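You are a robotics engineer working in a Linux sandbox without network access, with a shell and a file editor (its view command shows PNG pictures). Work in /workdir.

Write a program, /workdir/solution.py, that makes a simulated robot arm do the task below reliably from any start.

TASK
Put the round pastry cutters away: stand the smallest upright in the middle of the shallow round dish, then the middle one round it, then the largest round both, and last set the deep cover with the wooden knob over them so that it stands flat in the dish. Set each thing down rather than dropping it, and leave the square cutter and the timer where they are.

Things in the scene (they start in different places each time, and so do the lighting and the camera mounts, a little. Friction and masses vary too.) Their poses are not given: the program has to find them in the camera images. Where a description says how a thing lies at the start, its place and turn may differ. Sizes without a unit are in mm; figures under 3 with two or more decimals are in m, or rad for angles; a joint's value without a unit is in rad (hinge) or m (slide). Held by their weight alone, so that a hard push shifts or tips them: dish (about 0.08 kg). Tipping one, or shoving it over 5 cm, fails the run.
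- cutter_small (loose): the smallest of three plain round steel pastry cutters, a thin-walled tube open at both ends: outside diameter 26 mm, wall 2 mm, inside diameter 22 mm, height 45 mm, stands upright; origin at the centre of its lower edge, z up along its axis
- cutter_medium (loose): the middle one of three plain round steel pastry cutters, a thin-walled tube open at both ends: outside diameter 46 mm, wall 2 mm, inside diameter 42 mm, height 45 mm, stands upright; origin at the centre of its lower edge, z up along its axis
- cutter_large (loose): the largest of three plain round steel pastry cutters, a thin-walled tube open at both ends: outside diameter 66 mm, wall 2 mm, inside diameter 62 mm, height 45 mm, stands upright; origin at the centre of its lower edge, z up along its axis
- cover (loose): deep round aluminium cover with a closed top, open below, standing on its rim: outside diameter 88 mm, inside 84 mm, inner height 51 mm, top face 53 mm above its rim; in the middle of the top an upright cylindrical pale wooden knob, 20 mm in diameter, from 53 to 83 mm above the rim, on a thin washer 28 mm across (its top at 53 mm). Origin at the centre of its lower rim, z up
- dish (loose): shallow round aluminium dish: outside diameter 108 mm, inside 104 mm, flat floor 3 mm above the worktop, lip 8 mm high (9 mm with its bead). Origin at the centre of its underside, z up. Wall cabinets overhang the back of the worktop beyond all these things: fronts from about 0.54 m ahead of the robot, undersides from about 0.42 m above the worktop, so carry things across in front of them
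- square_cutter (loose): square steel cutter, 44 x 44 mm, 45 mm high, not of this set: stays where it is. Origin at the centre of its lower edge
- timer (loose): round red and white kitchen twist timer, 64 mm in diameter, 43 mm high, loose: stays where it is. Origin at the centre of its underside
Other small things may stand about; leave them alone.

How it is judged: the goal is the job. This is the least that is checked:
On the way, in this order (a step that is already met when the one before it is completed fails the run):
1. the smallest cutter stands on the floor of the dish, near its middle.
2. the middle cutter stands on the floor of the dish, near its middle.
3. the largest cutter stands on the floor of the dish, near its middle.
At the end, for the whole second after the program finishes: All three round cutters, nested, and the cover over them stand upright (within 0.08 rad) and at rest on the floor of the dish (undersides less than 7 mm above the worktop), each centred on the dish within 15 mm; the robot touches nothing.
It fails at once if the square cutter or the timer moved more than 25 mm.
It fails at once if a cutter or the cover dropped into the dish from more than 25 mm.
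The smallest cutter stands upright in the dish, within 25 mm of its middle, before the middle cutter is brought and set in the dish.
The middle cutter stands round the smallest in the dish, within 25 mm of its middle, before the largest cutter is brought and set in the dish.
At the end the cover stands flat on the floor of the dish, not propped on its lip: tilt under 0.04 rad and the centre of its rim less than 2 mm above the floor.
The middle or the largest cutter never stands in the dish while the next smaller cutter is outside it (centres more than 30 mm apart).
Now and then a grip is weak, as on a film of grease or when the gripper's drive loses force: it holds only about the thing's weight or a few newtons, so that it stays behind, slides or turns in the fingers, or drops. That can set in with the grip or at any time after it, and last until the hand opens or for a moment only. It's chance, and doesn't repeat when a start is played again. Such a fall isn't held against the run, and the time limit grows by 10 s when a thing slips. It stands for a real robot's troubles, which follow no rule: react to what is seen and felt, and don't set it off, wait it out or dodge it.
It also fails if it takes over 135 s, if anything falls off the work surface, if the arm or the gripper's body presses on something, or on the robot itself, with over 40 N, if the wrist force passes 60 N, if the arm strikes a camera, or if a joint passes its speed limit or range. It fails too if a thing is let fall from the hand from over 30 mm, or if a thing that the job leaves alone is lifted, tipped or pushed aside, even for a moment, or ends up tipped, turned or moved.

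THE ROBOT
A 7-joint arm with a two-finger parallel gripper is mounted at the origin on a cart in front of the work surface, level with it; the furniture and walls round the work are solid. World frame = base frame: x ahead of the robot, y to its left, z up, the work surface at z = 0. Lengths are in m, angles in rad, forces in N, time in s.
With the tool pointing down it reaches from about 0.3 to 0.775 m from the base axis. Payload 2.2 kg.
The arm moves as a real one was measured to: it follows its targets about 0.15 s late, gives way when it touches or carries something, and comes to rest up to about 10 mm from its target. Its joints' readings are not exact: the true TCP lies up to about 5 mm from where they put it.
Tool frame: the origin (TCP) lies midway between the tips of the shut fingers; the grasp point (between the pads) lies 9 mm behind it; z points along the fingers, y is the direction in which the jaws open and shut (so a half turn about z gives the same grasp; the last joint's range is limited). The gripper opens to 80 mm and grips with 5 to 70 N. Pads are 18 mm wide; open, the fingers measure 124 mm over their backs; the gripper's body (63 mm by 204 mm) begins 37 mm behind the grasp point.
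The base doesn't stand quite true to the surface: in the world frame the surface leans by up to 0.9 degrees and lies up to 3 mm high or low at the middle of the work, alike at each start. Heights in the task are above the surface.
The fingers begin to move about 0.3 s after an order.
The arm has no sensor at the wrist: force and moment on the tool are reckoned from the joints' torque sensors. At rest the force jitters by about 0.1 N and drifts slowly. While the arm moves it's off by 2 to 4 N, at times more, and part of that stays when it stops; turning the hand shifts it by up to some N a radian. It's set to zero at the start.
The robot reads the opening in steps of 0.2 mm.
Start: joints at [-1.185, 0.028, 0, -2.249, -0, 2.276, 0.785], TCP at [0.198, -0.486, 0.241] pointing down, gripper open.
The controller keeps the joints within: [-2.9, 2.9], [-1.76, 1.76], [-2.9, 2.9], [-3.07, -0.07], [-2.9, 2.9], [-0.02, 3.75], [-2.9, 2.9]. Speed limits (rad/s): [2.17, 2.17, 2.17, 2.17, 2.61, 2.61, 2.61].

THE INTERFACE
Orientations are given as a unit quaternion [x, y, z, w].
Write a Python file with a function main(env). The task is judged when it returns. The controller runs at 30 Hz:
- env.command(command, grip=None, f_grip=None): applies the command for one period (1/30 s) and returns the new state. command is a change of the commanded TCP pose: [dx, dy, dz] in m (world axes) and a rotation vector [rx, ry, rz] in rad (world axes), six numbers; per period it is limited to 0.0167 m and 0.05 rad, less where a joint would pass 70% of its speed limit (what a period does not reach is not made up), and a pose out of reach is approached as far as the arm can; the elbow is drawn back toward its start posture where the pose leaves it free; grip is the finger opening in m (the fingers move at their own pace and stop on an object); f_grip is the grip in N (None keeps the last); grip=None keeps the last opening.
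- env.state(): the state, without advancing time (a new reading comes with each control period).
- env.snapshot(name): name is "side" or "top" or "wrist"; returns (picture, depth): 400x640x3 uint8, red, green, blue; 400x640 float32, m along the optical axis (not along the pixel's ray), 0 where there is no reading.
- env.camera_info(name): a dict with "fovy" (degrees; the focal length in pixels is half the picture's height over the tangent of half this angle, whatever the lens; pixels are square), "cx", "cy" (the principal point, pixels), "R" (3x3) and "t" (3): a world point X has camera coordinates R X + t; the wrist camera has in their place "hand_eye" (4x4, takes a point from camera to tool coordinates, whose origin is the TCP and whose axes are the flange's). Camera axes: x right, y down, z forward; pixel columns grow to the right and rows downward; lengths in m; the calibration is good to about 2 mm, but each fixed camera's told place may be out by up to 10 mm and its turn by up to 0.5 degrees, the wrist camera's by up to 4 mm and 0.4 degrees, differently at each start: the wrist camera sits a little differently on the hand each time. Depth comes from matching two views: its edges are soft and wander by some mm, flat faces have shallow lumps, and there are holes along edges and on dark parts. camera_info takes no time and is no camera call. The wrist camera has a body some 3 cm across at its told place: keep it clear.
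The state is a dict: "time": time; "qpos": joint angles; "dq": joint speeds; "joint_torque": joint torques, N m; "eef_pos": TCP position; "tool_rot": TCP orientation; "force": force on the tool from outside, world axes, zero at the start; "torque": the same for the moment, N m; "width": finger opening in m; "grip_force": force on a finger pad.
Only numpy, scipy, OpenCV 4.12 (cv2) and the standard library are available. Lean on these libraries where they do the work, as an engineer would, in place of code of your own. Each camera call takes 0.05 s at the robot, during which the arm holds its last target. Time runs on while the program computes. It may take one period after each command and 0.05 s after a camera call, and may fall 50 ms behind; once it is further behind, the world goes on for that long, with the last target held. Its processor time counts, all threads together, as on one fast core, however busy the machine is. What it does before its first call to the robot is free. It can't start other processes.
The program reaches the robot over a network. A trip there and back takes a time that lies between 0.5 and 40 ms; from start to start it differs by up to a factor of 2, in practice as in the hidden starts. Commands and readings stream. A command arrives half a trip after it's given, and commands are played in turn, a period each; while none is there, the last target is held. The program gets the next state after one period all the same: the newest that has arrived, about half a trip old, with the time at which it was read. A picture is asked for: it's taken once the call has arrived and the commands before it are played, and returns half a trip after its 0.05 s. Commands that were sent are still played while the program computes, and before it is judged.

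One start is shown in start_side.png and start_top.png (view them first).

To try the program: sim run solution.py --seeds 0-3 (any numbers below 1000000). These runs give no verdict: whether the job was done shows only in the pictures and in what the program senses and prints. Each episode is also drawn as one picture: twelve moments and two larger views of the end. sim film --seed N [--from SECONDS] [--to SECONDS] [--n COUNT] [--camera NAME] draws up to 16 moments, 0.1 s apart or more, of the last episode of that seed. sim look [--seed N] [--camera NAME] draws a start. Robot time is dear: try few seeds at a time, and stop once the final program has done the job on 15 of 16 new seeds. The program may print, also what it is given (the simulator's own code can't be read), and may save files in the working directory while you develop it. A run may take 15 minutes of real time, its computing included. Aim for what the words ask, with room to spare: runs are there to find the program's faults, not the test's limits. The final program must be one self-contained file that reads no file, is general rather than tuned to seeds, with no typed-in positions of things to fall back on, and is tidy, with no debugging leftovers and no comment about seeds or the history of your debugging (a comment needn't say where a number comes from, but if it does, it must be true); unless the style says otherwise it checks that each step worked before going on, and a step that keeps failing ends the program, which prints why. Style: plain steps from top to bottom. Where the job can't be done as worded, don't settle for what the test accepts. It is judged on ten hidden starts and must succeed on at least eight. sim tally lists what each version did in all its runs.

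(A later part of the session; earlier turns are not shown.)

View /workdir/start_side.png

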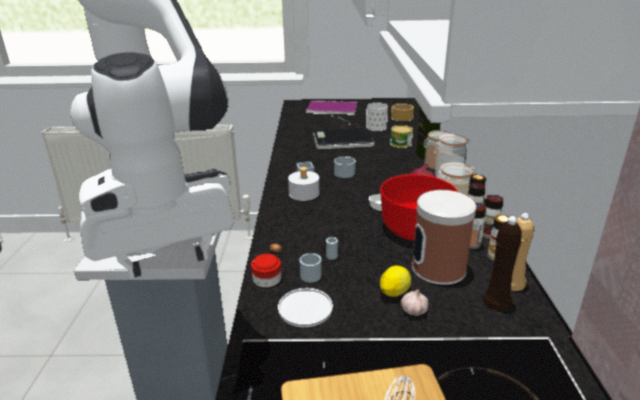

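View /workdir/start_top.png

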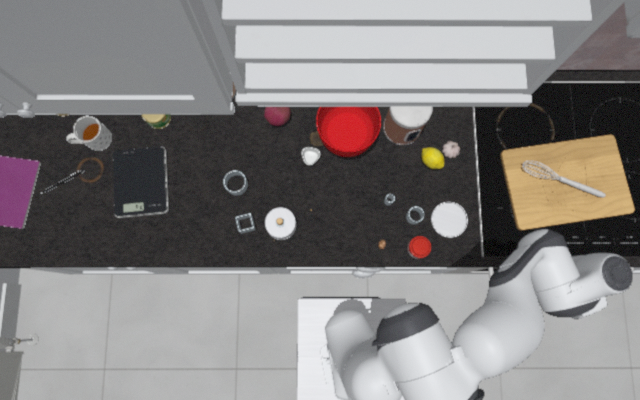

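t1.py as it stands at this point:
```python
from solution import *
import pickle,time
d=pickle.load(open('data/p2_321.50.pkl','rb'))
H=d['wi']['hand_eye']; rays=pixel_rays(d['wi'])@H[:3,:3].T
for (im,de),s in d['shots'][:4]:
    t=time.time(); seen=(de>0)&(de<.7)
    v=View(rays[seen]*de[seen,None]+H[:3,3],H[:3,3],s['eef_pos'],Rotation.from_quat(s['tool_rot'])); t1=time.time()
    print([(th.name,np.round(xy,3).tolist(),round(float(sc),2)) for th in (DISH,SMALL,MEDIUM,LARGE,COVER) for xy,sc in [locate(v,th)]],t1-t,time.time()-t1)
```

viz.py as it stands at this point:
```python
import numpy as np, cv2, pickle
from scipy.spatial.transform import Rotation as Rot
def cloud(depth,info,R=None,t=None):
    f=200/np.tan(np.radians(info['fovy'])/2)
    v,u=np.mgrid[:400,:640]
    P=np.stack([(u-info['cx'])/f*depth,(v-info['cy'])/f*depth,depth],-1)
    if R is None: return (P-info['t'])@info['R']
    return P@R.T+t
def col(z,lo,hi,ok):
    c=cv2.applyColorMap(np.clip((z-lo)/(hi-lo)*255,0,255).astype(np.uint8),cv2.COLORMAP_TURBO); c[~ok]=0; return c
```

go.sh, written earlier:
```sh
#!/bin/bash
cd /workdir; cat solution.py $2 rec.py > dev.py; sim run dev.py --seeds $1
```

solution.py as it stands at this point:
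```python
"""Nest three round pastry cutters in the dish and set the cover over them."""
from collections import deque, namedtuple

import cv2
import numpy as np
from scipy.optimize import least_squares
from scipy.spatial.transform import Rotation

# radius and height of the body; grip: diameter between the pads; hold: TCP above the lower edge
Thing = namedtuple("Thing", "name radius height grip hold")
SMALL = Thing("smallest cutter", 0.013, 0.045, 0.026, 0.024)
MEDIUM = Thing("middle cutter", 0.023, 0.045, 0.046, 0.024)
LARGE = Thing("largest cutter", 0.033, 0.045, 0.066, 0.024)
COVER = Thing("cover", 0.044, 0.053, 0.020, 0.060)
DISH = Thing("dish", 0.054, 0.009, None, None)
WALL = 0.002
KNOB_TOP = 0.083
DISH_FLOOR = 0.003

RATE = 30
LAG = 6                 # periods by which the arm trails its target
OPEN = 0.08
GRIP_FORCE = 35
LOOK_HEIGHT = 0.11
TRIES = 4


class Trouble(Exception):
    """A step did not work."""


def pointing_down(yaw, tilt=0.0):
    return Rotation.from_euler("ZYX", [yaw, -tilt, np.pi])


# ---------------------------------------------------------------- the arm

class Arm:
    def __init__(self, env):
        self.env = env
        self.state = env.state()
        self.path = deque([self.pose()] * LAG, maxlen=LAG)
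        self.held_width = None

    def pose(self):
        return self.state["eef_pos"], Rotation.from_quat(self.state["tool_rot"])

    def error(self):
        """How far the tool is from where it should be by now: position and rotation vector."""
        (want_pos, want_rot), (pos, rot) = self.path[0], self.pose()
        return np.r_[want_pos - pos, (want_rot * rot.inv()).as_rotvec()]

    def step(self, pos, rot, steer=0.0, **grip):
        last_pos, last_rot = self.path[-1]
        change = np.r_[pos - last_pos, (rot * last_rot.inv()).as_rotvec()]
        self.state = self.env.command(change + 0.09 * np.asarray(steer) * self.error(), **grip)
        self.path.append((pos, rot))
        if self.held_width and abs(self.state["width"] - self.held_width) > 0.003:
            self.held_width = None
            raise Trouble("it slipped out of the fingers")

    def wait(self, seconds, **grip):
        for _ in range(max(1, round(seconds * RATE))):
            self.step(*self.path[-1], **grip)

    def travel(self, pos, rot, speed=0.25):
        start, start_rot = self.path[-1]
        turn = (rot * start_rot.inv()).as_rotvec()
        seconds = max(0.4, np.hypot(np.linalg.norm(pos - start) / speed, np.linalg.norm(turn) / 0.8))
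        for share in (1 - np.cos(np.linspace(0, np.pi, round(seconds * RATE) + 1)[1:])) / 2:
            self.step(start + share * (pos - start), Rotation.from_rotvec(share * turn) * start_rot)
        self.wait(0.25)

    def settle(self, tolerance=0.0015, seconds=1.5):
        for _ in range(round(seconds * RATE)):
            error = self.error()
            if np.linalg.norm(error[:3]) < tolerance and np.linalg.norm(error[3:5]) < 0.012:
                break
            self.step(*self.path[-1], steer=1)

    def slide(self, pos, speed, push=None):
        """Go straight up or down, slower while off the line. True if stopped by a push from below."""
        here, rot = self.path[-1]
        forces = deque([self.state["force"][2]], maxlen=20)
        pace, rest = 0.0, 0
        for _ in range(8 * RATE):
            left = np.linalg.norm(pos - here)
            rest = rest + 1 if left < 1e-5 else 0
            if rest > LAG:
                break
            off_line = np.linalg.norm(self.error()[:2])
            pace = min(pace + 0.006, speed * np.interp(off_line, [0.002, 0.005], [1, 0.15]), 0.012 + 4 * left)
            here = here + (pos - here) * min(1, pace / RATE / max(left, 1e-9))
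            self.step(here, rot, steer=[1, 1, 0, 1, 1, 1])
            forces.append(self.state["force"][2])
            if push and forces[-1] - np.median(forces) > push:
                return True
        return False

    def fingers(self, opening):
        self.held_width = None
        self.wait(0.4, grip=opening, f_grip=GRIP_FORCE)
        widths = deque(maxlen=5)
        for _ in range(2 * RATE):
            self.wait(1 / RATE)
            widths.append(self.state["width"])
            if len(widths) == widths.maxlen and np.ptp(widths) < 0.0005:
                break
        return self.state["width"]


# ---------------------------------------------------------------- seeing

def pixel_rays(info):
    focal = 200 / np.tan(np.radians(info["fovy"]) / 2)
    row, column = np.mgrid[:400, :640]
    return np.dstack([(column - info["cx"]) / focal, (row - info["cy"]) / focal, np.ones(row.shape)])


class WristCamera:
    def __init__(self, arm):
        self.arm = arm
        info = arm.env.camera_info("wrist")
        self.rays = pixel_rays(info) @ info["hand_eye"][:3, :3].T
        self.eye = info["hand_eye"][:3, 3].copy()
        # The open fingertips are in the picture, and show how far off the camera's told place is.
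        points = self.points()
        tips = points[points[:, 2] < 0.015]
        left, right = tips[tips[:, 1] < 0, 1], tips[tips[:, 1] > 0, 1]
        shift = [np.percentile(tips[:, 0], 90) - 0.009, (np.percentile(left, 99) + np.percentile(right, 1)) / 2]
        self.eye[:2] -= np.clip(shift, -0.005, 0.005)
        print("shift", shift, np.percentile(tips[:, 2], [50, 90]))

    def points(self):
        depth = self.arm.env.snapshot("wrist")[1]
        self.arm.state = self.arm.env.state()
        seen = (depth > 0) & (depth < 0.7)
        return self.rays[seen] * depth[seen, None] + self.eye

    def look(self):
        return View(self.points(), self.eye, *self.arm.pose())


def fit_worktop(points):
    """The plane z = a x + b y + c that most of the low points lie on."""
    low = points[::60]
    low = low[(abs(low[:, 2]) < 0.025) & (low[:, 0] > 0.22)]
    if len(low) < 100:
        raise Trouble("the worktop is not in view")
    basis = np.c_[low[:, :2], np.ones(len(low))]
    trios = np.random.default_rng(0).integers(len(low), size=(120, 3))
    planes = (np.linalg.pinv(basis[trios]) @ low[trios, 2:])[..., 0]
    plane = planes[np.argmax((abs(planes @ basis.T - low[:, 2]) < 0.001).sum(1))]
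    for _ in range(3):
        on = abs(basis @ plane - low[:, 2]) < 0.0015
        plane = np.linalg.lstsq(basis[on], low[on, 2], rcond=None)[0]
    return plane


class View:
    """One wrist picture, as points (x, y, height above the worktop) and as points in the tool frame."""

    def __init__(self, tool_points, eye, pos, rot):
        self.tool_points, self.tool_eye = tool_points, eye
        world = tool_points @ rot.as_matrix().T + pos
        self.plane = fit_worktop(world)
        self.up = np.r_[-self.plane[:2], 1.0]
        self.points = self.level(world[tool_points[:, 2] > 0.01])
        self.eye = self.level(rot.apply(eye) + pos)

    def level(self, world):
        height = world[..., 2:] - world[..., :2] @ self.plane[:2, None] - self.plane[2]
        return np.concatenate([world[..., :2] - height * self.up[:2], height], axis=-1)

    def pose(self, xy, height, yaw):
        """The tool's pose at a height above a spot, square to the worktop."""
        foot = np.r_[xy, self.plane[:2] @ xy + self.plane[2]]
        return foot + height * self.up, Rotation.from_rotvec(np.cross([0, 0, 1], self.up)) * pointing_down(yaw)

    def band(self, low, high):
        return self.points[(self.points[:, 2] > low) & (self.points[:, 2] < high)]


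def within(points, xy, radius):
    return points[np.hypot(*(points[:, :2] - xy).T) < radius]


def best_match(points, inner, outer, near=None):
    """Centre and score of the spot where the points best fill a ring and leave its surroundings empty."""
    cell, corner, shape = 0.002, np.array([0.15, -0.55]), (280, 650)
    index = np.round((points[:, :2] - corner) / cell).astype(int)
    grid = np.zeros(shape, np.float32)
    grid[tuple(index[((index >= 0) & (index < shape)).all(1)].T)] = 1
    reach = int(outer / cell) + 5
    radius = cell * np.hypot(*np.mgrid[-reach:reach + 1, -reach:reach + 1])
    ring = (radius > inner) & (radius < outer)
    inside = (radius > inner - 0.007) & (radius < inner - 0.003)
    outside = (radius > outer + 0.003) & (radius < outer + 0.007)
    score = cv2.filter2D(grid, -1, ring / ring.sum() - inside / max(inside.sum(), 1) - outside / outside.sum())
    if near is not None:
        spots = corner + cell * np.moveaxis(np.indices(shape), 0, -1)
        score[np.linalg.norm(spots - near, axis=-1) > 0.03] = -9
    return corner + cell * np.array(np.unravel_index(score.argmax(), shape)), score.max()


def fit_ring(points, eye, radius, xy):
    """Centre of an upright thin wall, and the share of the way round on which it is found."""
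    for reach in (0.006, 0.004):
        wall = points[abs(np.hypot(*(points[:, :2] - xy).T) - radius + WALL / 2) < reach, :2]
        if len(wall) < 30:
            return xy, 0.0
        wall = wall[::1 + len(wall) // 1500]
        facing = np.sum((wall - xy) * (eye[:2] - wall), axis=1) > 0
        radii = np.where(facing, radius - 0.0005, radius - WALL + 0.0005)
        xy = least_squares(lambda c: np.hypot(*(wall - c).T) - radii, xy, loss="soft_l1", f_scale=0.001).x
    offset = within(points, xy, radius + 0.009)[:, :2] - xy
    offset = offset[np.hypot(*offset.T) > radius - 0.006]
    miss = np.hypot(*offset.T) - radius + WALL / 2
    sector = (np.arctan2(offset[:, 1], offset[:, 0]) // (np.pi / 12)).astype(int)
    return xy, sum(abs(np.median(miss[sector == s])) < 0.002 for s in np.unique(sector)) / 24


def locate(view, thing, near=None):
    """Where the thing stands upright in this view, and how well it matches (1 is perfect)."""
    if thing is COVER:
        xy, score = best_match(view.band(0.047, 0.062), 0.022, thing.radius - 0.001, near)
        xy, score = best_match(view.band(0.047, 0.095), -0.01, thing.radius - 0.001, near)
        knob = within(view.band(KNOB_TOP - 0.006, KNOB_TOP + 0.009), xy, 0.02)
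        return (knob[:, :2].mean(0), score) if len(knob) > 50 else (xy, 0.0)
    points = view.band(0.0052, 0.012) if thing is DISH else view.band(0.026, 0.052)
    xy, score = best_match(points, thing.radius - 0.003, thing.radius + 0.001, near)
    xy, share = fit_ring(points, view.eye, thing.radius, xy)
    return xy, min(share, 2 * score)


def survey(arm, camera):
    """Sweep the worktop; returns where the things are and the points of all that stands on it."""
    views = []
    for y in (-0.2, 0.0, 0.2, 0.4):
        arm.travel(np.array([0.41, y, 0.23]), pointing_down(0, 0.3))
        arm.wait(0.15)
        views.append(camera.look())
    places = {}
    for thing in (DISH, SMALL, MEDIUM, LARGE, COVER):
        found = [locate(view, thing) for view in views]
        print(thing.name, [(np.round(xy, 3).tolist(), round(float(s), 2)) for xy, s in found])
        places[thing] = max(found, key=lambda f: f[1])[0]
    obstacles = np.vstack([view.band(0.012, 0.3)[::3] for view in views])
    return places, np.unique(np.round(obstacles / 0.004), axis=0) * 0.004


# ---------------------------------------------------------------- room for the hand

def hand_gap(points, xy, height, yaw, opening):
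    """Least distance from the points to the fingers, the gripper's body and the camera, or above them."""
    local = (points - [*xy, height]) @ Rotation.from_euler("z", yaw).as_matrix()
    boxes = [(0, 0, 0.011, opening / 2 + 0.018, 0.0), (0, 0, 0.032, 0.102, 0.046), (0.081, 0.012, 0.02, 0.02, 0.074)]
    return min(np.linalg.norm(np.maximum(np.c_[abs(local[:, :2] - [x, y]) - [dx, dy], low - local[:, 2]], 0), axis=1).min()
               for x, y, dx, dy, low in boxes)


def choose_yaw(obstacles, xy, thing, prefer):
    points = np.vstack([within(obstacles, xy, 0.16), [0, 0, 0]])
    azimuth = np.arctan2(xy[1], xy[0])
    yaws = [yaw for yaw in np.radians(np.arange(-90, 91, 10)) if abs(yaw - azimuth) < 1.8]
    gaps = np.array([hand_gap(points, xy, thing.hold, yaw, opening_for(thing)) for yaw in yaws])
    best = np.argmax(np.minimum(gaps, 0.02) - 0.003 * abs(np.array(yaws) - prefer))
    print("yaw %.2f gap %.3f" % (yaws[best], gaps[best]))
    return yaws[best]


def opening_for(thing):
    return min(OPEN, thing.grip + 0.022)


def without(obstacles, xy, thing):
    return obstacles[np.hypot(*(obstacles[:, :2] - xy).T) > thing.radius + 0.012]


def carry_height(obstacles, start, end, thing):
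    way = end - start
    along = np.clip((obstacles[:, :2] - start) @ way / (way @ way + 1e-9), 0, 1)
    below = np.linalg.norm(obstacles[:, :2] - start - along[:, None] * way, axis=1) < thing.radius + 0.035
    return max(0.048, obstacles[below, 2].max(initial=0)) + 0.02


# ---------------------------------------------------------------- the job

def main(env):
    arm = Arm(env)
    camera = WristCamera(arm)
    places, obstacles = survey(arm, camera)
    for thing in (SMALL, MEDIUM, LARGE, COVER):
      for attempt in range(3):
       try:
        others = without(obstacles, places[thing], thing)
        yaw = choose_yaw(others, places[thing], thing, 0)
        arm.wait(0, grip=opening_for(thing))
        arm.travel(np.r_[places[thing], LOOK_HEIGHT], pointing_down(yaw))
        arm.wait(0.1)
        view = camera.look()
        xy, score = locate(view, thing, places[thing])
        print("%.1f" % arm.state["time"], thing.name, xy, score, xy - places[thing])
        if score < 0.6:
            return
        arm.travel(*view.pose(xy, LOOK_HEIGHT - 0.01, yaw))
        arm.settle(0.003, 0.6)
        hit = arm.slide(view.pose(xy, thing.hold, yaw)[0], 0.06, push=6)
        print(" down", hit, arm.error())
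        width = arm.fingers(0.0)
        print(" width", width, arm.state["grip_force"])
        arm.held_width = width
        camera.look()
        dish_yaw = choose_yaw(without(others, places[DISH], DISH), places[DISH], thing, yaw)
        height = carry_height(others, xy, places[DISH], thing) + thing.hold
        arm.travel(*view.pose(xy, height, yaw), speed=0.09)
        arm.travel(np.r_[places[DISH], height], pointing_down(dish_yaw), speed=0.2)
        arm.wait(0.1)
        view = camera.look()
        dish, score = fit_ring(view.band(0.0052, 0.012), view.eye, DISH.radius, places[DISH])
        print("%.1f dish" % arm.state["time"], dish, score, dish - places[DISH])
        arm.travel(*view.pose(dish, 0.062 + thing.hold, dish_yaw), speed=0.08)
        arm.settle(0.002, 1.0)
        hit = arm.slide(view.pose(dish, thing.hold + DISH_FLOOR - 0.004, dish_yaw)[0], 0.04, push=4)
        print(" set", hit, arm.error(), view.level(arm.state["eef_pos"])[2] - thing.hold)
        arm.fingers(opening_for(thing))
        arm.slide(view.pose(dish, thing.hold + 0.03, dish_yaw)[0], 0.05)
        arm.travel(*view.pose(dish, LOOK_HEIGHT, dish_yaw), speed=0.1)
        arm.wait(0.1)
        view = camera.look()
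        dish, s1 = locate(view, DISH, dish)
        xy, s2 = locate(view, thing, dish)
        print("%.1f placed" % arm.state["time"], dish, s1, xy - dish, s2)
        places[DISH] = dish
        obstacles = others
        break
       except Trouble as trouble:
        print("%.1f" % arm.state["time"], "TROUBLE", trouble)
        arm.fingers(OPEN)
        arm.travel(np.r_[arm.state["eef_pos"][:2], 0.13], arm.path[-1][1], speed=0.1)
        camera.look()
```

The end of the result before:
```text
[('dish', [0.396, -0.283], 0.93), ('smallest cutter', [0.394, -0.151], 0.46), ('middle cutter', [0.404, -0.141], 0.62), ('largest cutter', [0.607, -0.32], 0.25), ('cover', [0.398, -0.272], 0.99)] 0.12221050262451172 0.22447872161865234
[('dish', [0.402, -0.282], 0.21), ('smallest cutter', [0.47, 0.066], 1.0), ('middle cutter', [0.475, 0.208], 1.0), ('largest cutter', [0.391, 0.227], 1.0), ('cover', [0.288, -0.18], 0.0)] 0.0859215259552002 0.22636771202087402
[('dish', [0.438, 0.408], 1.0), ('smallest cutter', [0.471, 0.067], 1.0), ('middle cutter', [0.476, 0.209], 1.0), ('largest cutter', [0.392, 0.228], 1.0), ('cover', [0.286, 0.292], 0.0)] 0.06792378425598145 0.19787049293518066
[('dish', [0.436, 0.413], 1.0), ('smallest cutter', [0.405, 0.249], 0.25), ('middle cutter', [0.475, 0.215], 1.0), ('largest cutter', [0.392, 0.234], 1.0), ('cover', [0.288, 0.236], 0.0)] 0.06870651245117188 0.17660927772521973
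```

```bash
cd /workdir; python3 - <<'E'
s=open('solution.py').read()
s=s.replace("""        xy, score = best_match(view.band(0.047, 0.062), 0.022, thing.radius - 0.001, near)
""","")
s=s.replace("""    xy, score = best_match(points, thing.radius - 0.003""","""    if thing is DISH and near is None:
        points = points[cKDTree(view.band(0.02, 0.3)[::4, :2]).query(points[:, :2], distance_upper_bound=0.012)[0] > 0.012]
    xy, score = best_match(points, thing.radius - 0.003""")
s=s.replace("from scipy.spatial.transform","from scipy.spatial import cKDTree\nfrom scipy.spatial.transform")
open('solution.py','w').write(s)
E
python3 t1.py; ./go.sh 0-1
```

```text
[('dish', [0.576, 0.162], 0.11), ('smallest cutter', [0.394, -0.151], 0.46), ('middle cutter', [0.404, -0.141], 0.62), ('largest cutter', [0.607, -0.32], 0.25), ('cover', [0.398, -0.272], 0.99)] 0.10553741455078125 0.2120053768157959
[('dish', [0.316, -0.056], 0.08), ('smallest cutter', [0.47, 0.066], 1.0), ('middle cutter', [0.475, 0.208], 1.0), ('largest cutter', [0.391, 0.227], 1.0), ('cover', [0.288, -0.18], 0.0)] 0.08574986457824707 0.3021860122680664
[('dish', [0.438, 0.408], 1.0), ('smallest cutter', [0.471, 0.067], 1.0), ('middle cutter', [0.476, 0.209], 1.0), ('largest cutter', [0.392, 0.228], 1.0), ('cover', [0.286, 0.292], 0.0)] 0.07991933822631836 0.210829496383667
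[('dish', [0.436, 0.413], 0.96), ('smallest cutter', [0.405, 0.249], 0.25), ('middle cutter', [0.475, 0.215], 1.0), ('largest cutter', [0.392, 0.234], 1.0), ('cover', [0.288, 0.236], 0.0)] 0.08502459526062012 0.1875457763671875
seed 0: ran (97.94 s, 0.3 s of it while the program computed)
  peaks (forces smoothed over 0.04 s; joint_speed as a share of its limit): {'wrist_N': 6.93, 'joint_speed': 0.62}
  printed:
    shift [np.float64(-0.002138404232753963), np.float64(0.002627268406473513)] [-0.017  -0.0068]
    dish [([0.398, -0.272], 0.92), ([0.401, -0.273], 0.46), ([0.457, -0.113], 0.17), ([0.534, 0.24], 0.0)]
    smallest cutter [([0.588, -0.314], 0.29), ([0.317, 0.282], 0.42), ([0.546, 0.234], 1.0), ([0.549, 0.235], 0.83)]
    middle cutter [([0.599, -0.314], 0.25), ([0.493, 0.051], 0.29), ([0.426, 0.311], 1.0), ([0.429, 0.313], 1.0)]
    largest cutter [([0.49, 0.061], 0.66), ([0.493, 0.061], 1.0), ([0.496, 0.063], 1.0), ([0.417, 0.311], 0.21)]
    cover [([0.45, -0.105], 0.99), ([0.453, -0.102], 0.98), ([0.546, 0.008], 0.0), ([0.326, 0.256], 0.0)]
    yaw -1.22 gap 0.008
    9.0 smallest cutter [0.5474 0.2309] 1.0 [ 0.001  -0.0028]
     down False [-0.0011 -0.0006 -0.0006 -0.0004  0.0012  0.0055]
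     width 0.02472 34.98812458652537
    yaw -1.57 gap 0.019
    18.9 dish [ 0.3984 -0.2747] 1.0 [ 0.0004 -0.0022]
     set True [-0.0009  0.0013 -0.0042  0.0035  0.0012 -0.006 ] 0.0037455905999827788
    27.1 placed [ 0.3999 -0.2698] 1.0 [-0.0006 -0.0063] 1.0
    yaw 0.00 gap 0.000
    30.6 middle cutter [0.428  0.3108] 1.0 [ 0.0016 -0.0002]
     down False [-0.0013 -0.0006 -0.0003  0.0007  0.0015 -0.0037]
     width 0.04464 35.030104974866845
    yaw -1.57 gap 0.018
    35.3 TROUBLE it slipped out of the fingers
    yaw 0.00 gap 0.000
    38.5 middle cutter [0.4335 0.3224] 1.0 [0.0071 0.0113]
     down False [-0.0011 -0.001  -0.0003 -0.001   0.0002  0.0015]
     width 0.04464 34.962987817936835
    yaw -1.57 gap 0.018
    48.8 dish [ 0.3989 -0.2747] 1.0 [-0.001  -0.0049]
     set True [-0.0005  0.0006 -0.0027  0.0012  0.0013 -0.0028] 0.003456230029380558
    56.9 placed [ 0.4001 -0.2699] 1.0 [-0.     -0.0048] -0.11257923
    yaw -0.70 gap 0.012
    59.2 largest cutter [0.4948 0.0619] 1.0 [0.0014 0.0005]
     down False [-0.0015  0.0002  0.0001  0.0023  0.001  -0.0067]
     width 0.06624000000000001 35.00088040251285
    yaw -1.57 gap 0.018
    68.3 dish [ 0.3988 -0.274 ] 1.0 [-0.0013 -0.0041]
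     set False [-0.0007  0.0006 -0.0044  0.0004 -0.0008 -0.0015] 0.0034104604357386784
    77.1 placed [ 0.3999 -0.2697] 0.7916666666666666 [-0.0004 -0.0036] -0.2647773
    yaw 0.00 gap 0.010
    79.6 cover [ 0.4553 -0.1031] 0.8410856 [0.0051 0.0021]
     down False [-0.0014  0.0003  0.0013  0.0003  0.0003  0.0001]
     width 0.01896 35.00334922224283
    yaw -0.52 gap 0.018
    87.4 dish [ 0.3966 -0.2754] 0.625 [-0.0033 -0.0057]
     set False [-0.0007  0.0005 -0.0069  0.0005  0.0005 -0.0019] 0.0059013378514684856
    96.5 placed [ 0.3987 -0.2699] 0.5416666666666666 [-0.0016 -0.0066] 0.683544
    record 9151
seed 1: ran (93.93 s, 0.34 s of it while the program computed)
  peaks (forces smoothed over 0.04 s; joint_speed as a share of its limit): {'wrist_N': 6.8, 'joint_speed': 0.62}
  printed:
    shift [np.float64(-0.0012395514354146802), np.float64(-0.0015735455306788784)] [-0.0176 -0.0068]
    dish [([0.416, 0.038], 0.15), ([0.482, -0.126], 0.23), ([0.432, 0.375], 1.0), ([0.434, 0.378], 0.92)]
    smallest cutter [([0.487, -0.254], 0.96), ([0.478, 0.114], 0.42), ([0.484, 0.136], 0.29), ([0.452, 0.505], 0.38)]
    middle cutter [([0.598, -0.314], 0.25), ([0.47, 0.126], 0.67), ([0.472, 0.127], 0.54), ([0.445, 0.497], 1.0)]
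    largest cutter [([0.421, 0.025], 1.0), ([0.423, 0.026], 1.0), ([0.426, 0.029], 1.0), ([0.436, 0.506], 0.12)]
    cover [([0.478, -0.111], 0.99), ([0.48, -0.107], 0.96), ([0.564, 0.024], 0.0), ([0.314, 0.502], 0.0)]
    yaw -0.70 gap 0.019
    10.0 smallest cutter [ 0.4881 -0.2533] 1.0 [0.0013 0.0009]
     down False [-0.0012  0.0006 -0.0012  0.0013  0.0014  0.001 ]
     width 0.0252 34.99900342198089
    yaw 1.22 gap 0.015
    21.0 dish [0.4383 0.3704] 1.0 [ 0.0061 -0.0046]
     set True [-0.0004  0.     -0.0015  0.0016  0.0024  0.0001] 0.003890921270769572
    29.2 placed [0.4345 0.3739] 1.0 [ 0.0061 -0.0061] 0.9608295
    yaw 0.87 gap 0.013
    30.4 middle cutter [0.447  0.4947] 1.0 [ 0.0021 -0.0027]
     down False [-0.0004 -0.0006 -0.0005  0.0015  0.0059 -0.0002]
     width 0.04584 34.99274740606779
    yaw 1.22 gap 0.015
    38.5 dish [0.4385 0.3701] 1.0 [ 0.004  -0.0038]
     set True [-0.0004 -0.0003 -0.0033  0.0011  0.0015 -0.0009] 0.0040285598913401485
    47.7 placed [0.4346 0.3735] 0.9166666666666666 [ 0.0059 -0.0055] -0.11310776
    yaw -1.05 gap 0.010
    51.3 largest cutter [0.4244 0.0278] 1.0 [0.0038 0.0029]
     down False [-0.0014 -0.0001  0.0004 -0.0018  0.0001  0.0011]
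     width 0.06648 34.999447651498485
    yaw 1.22 gap 0.016
    61.7 dish [0.4382 0.3698] 1.0 [ 0.0036 -0.0036]
     set False [-0.0005 -0.0006 -0.0056 -0.0001  0.001   0.0036] 0.004587786202067786
    71.0 placed [0.4346 0.3732] 0.7083333333333334 [ 0.0054 -0.0064] -0.14979754
    yaw 0.00 gap 0.036
    74.0 cover [ 0.4827 -0.1086] 0.9014861 [0.005  0.0028]
     down False [-0.0009  0.0005  0.001   0.0041  0.0005  0.0023]
     width 0.01896 35.00115773174912
    yaw 1.22 gap 0.016
    83.4 dish [0.4389 0.3691] 0.625 [ 0.0043 -0.0041]
     set False [-0.0009 -0.001  -0.0072 -0.0007  0.0016  0.0026] 0.006282971364624468
    92.5 placed [0.4343 0.373 ] 0.5833333333333334 [ 0.0051 -0.0024] 0.64393634
    record 5917
seed 0 drawn, picture: /workdir/pics/film_8_0.png
seed 1 drawn, picture: /workdir/pics/film_8_1.png
2 run
```

```bash
cd /workdir; cat >> viz.py <<'E'
def load(k): return pickle.load(open(f'data/r_{k}.pkl','rb'))
def sheet(k,idx,out='m.png',hi=.1,cols=2,sc=.7):
    d=load(k); H=d['wi']['hand_eye']; sh=[x for x in d['shots'] if x[0]=='wrist']; rows=[]
    for i in idx:
        if i>=len(sh): break
        _,(im,de),s=sh[i]; R=Rot.from_quat(s['tool_rot']).as_matrix()
        W=cloud(de,d['wi'],R@H[:3,:3],R@H[:3,3]+s['eef_pos'])
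        a=np.hstack([im[...,::-1],col(W[...,2],-.01,hi,de>0)]); cv2.putText(a,'%d t=%.1f'%(i,s['time']),(5,25),0,.8,(0,255,255),2)
        rows.append(cv2.resize(a,None,fx=sc,fy=sc,interpolation=cv2.INTER_AREA))
    while len(rows)%cols: rows.append(0*rows[0])
    cv2.imwrite(out,np.vstack([np.hstack(rows[i:i+cols]) for i in range(0,len(rows),cols)]))
E
python3 -c "
from viz import *
sheet('9151',range(5,15),hi=.13); sheet('9151',range(15,25),'m2.png',hi=.13)
d=load('9151')
np.set_printoptions(precision=4,suppress=True)
for c,k,s in d['log']:
  if 32.5<s['time']<35.6: print('%.2f'%s['time'],s['eef_pos'],s['width'],'%.2f'%s['grip_force'],s['force'])
"
```

View /workdir/m.png

View /workdir/m2.png

View /workdir/pics/film_8_0.png

```text
32.51 [0.4264 0.3114 0.0794] 0.06792000000000001 0.00 [-8.2401 -2.6929 -1.3663]
32.54 [0.4264 0.3114 0.0771] 0.06792000000000001 0.00 [-8.3242 -3.2876 -0.83  ]
32.58 [0.4264 0.3113 0.0749] 0.06792000000000001 0.00 [-8.1249 -3.6507 -1.0874]
32.61 [0.4264 0.3113 0.0728] 0.06792000000000001 0.00 [-8.6363 -4.393  -0.7384]
32.64 [0.4264 0.3113 0.0708] 0.06792000000000001 0.00 [-8.4562 -4.594  -0.1543]
32.67 [0.4265 0.3113 0.0688] 0.06792000000000001 0.00 [-8.5844 -4.4318 -0.057 ]
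32.71 [0.4266 0.3113 0.0669] 0.06792000000000001 0.00 [-8.6244 -3.6493  0.2132]
32.74 [0.4267 0.3114 0.065 ] 0.06792000000000001 0.00 [-8.4771 -3.0365  0.5261]
32.77 [0.4268 0.3114 0.0631] 0.06792000000000001 0.00 [-8.798  -3.7221  1.1715]
32.81 [0.4269 0.3114 0.0612] 0.06792000000000001 0.00 [-9.377  -3.7039  0.8542]
32.84 [0.427  0.3115 0.0594] 0.06792000000000001 0.00 [-9.9836 -3.4173  0.9131]
32.88 [0.4271 0.3115 0.0575] 0.06792000000000001 0.00 [-10.3997  -3.6193   0.7202]
32.91 [0.4271 0.3115 0.0555] 0.06792000000000001 0.00 [-10.5525  -3.4953   0.809 ]
32.94 [0.4272 0.3115 0.0536] 0.06792000000000001 0.00 [-10.6501  -3.6267   0.8954]
32.98 [0.4272 0.3115 0.0516] 0.06792000000000001 0.00 [-10.2891  -3.5304   1.4614]
33.01 [0.4273 0.3115 0.0497] 0.06792000000000001 0.00 [-10.0846  -3.1255   1.39  ]
33.04 [0.4273 0.3115 0.0477] 0.06792000000000001 0.00 [-10.1454  -2.8571   0.9452]
33.08 [0.4274 0.3115 0.0457] 0.06792000000000001 0.00 [-9.7554 -2.9294  1.518 ]
33.11 [0.4274 0.3115 0.0437] 0.06792000000000001 0.00 [-9.9004 -2.727   1.5142]
33.14 [0.4275 0.3114 0.0417] 0.06792000000000001 0.00 [-9.3768 -2.3975  0.6418]
33.17 [0.4275 0.3114 0.0397] 0.06792000000000001 0.00 [-9.0916 -2.8107  1.2111]
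33.21 [0.4275 0.3114 0.0377] 0.06792000000000001 0.00 [-9.0331 -2.7713  0.9877]
33.24 [0.4276 0.3114 0.0358] 0.06792000000000001 0.00 [-9.2198 -3.2652  0.5516]
33.27 [0.4277 0.3113 0.0339] 0.06792000000000001 0.00 [-8.592  -2.8882  0.2432]
33.31 [0.4277 0.3113 0.0321] 0.06792000000000001 0.00 [-8.4566 -2.4996  0.4509]
33.34 [0.4278 0.3114 0.0304] 0.06792000000000001 0.00 [-8.1675 -2.5562  0.2418]
33.38 [0.428  0.3114 0.0289] 0.06792000000000001 0.00 [-7.9774 -1.9784  0.5834]
33.41 [0.4281 0.3114 0.0275] 0.06792000000000001 0.00 [-7.9549 -2.4825  0.3552]
33.44 [0.4283 0.3115 0.0264] 0.06792000000000001 0.00 [-8.0351 -2.5893  0.4979]
33.48 [0.4284 0.3115 0.0255] 0.06792000000000001 0.00 [-8.4826 -2.1998  0.1396]
33.51 [0.4286 0.3116 0.0247] 0.06792000000000001 0.00 [-8.7962 -2.0392 -0.0436]
33.54 [0.4288 0.3116 0.0241] 0.06792000000000001 0.00 [-8.87   -2.0461 -0.2228]
33.58 [0.4289 0.3116 0.0236] 0.06792000000000001 0.00 [-8.6732 -2.1539 -0.4806]
33.61 [0.429  0.3117 0.0233] 0.06792000000000001 0.00 [-8.535  -2.3639 -0.3553]
33.64 [0.4291 0.3117 0.0231] 0.06792000000000001 0.00 [-8.5694 -2.1658 -0.5868]
33.67 [0.4291 0.3117 0.0231] 0.06792000000000001 0.00 [-8.4901 -2.2069 -0.5243]
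33.71 [0.4291 0.3118 0.0231] 0.06792000000000001 0.00 [-8.5466 -2.3108 -0.32  ]
33.74 [0.4291 0.3118 0.0231] 0.06792000000000001 0.00 [-8.6808 -2.1806 -0.578 ]
33.77 [0.4291 0.3119 0.0231] 0.06792000000000001 0.00 [-8.5474 -2.085  -0.345 ]
33.81 [0.4291 0.3119 0.0231] 0.06792000000000001 0.00 [-8.6263 -2.1349 -0.27  ]
33.84 [0.4291 0.3119 0.0231] 0.06792000000000001 0.00 [-8.5101 -2.2502 -0.326 ]
33.88 [0.4291 0.312  0.023 ] 0.06792000000000001 0.00 [-8.6182 -2.2712 -0.126 ]
33.91 [0.4291 0.312  0.023 ] 0.06792000000000001 0.00 [-8.5971 -2.4485 -0.0866]
33.94 [0.4291 0.312  0.023 ] 0.06792000000000001 0.00 [-8.7245 -2.3552 -0.219 ]
33.98 [0.429 0.312 0.023] 0.06792000000000001 0.00 [-8.7037 -2.5041 -0.3313]
34.01 [0.4291 0.312  0.023 ] 0.06696 0.00 [-8.6317 -2.4627 -0.3175]
34.04 [0.4291 0.312  0.023 ] 0.06456 0.00 [-8.5866 -2.4555 -0.1948]
34.08 [0.429 0.312 0.023] 0.06192 0.00 [-8.7445 -2.3175 -0.2338]
34.11 [0.4291 0.312  0.023 ] 0.0588 0.00 [-8.7607 -2.2652 -0.1628]
34.14 [0.429 0.312 0.023] 0.05544 0.00 [-8.6798 -2.4329 -0.1011]
34.17 [0.429 0.312 0.023] 0.05232 0.00 [-8.6765 -2.3171  0.0477]
34.21 [0.429 0.312 0.023] 0.048960000000000004 0.00 [-8.7129 -2.3597 -0.1379]
34.24 [0.429  0.312  0.0229] 0.0456 0.36 [-8.615  -2.7628  0.1924]
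34.27 [0.429  0.3121 0.0229] 0.04464 34.86 [-8.6259 -2.5266  0.0762]
34.31 [0.429  0.3121 0.0229] 0.04464 34.86 [-8.7676 -2.4412  0.3042]
34.34 [0.4291 0.3121 0.0229] 0.04464 34.86 [-8.5381 -2.4647  0.2252]
34.38 [0.4291 0.3121 0.0229] 0.04464 34.86 [-8.5303 -2.5181  0.1442]
34.41 [0.4291 0.3121 0.0229] 0.04464 35.03 [-8.4431 -2.2414 -0.243 ]
34.52 [0.4291 0.3121 0.0229] 0.04488 1.94 [-8.5321 -2.5722  0.2245]
34.56 [0.4291 0.3121 0.0229] 0.04488 1.83 [-8.5645 -2.5158 -0.0374]
34.59 [0.4291 0.3121 0.0229] 0.04488 1.80 [-8.5468 -2.5658  0.058 ]
34.62 [0.4291 0.3121 0.0229] 0.04488 1.79 [-8.5403 -2.546   0.1021]
34.66 [0.4291 0.3121 0.0229] 0.04488 1.79 [-8.6066 -2.5643  0.2055]
34.69 [0.4291 0.3121 0.0229] 0.04488 1.79 [-8.5856 -2.5369 -0.052 ]
34.73 [0.4291 0.3121 0.0229] 0.04488 1.79 [-8.5418 -2.5205 -0.3052]
34.76 [0.4292 0.3122 0.023 ] 0.04488 1.79 [-8.4921 -2.6709 -0.2692]
34.79 [0.4293 0.3123 0.0231] 0.04488 1.79 [-8.4826 -2.6898 -0.346 ]
34.83 [0.4295 0.3125 0.0232] 0.04488 1.79 [-8.5559 -2.8538 -0.273 ]
34.86 [0.4298 0.3128 0.0234] 0.04488 1.79 [-8.5002 -2.8876 -0.4679]
34.89 [0.4302 0.3131 0.0237] 0.04488 1.79 [-8.4191 -2.7246 -0.6441]
34.92 [0.4307 0.3135 0.0241] 0.04488 1.79 [-8.1073 -3.1351 -0.781 ]
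34.96 [0.4312 0.3139 0.0245] 0.04488 1.79 [-8.0561 -2.7284 -1.3404]
34.99 [0.4318 0.3144 0.0251] 0.04488 1.79 [-8.1036 -2.3672 -1.478 ]
35.02 [0.4324 0.3149 0.026 ] 0.04488 1.79 [-8.4082 -2.2261 -1.8022]
35.06 [0.433  0.3154 0.0272] 0.04488 1.79 [-7.9912 -2.3078 -1.9438]
35.09 [0.4337 0.3159 0.0288] 0.04488 1.79 [-7.7511 -2.8016 -2.2291]
35.12 [0.4345 0.3166 0.0307] 0.04488 1.79 [-7.979  -2.4082 -2.6952]
35.16 [0.4356 0.3174 0.033 ] 0.04488 1.79 [-8.3045 -2.796  -3.0444]
35.19 [0.4366 0.3182 0.0356] 0.04488 1.79 [-8.6953 -2.4748 -1.9777]
35.23 [0.4376 0.3189 0.0384] 0.04464 1.79 [-8.6596 -2.7658 -2.2029]
35.26 [0.4384 0.3195 0.0413] 0.04464 1.78 [-8.6009 -3.3185 -1.6921]
35.29 [0.439  0.3199 0.0444] 0.04056 0.00 [-9.1397 -2.9382 -1.9685]
35.33 [0.4395 0.3202 0.0476] 0.03384 0.00 [-9.1308 -2.8313 -1.5919]
35.36 [0.4399 0.3204 0.051 ] 0.027120000000000002 0.00 [-8.5236 -3.1752 -1.6726]
35.39 [0.4401 0.3206 0.0546] 0.020640000000000002 0.00 [-7.9612 -3.4776 -1.9054]
35.42 [0.4403 0.3207 0.0583] 0.01392 0.00 [-8.1686 -4.273  -1.6616]
35.46 [0.4402 0.3207 0.0616] 0.00744 0.00 [-8.5631 -3.5404 -0.9645]
35.49 [0.44   0.3206 0.0644] 0.0036 0.00 [-8.261  -3.8974 -0.9227]
35.52 [0.4395 0.3204 0.0665] 0.00192 0.00 [-8.4113 -4.2602 -0.4103]
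35.56 [0.4389 0.3201 0.0678] 0.00096 0.00 [-8.7289 -4.1897 -0.5538]
35.59 [0.4382 0.3197 0.0684] 0.00048 0.00 [-9.0412 -4.4916 -0.6183]
```

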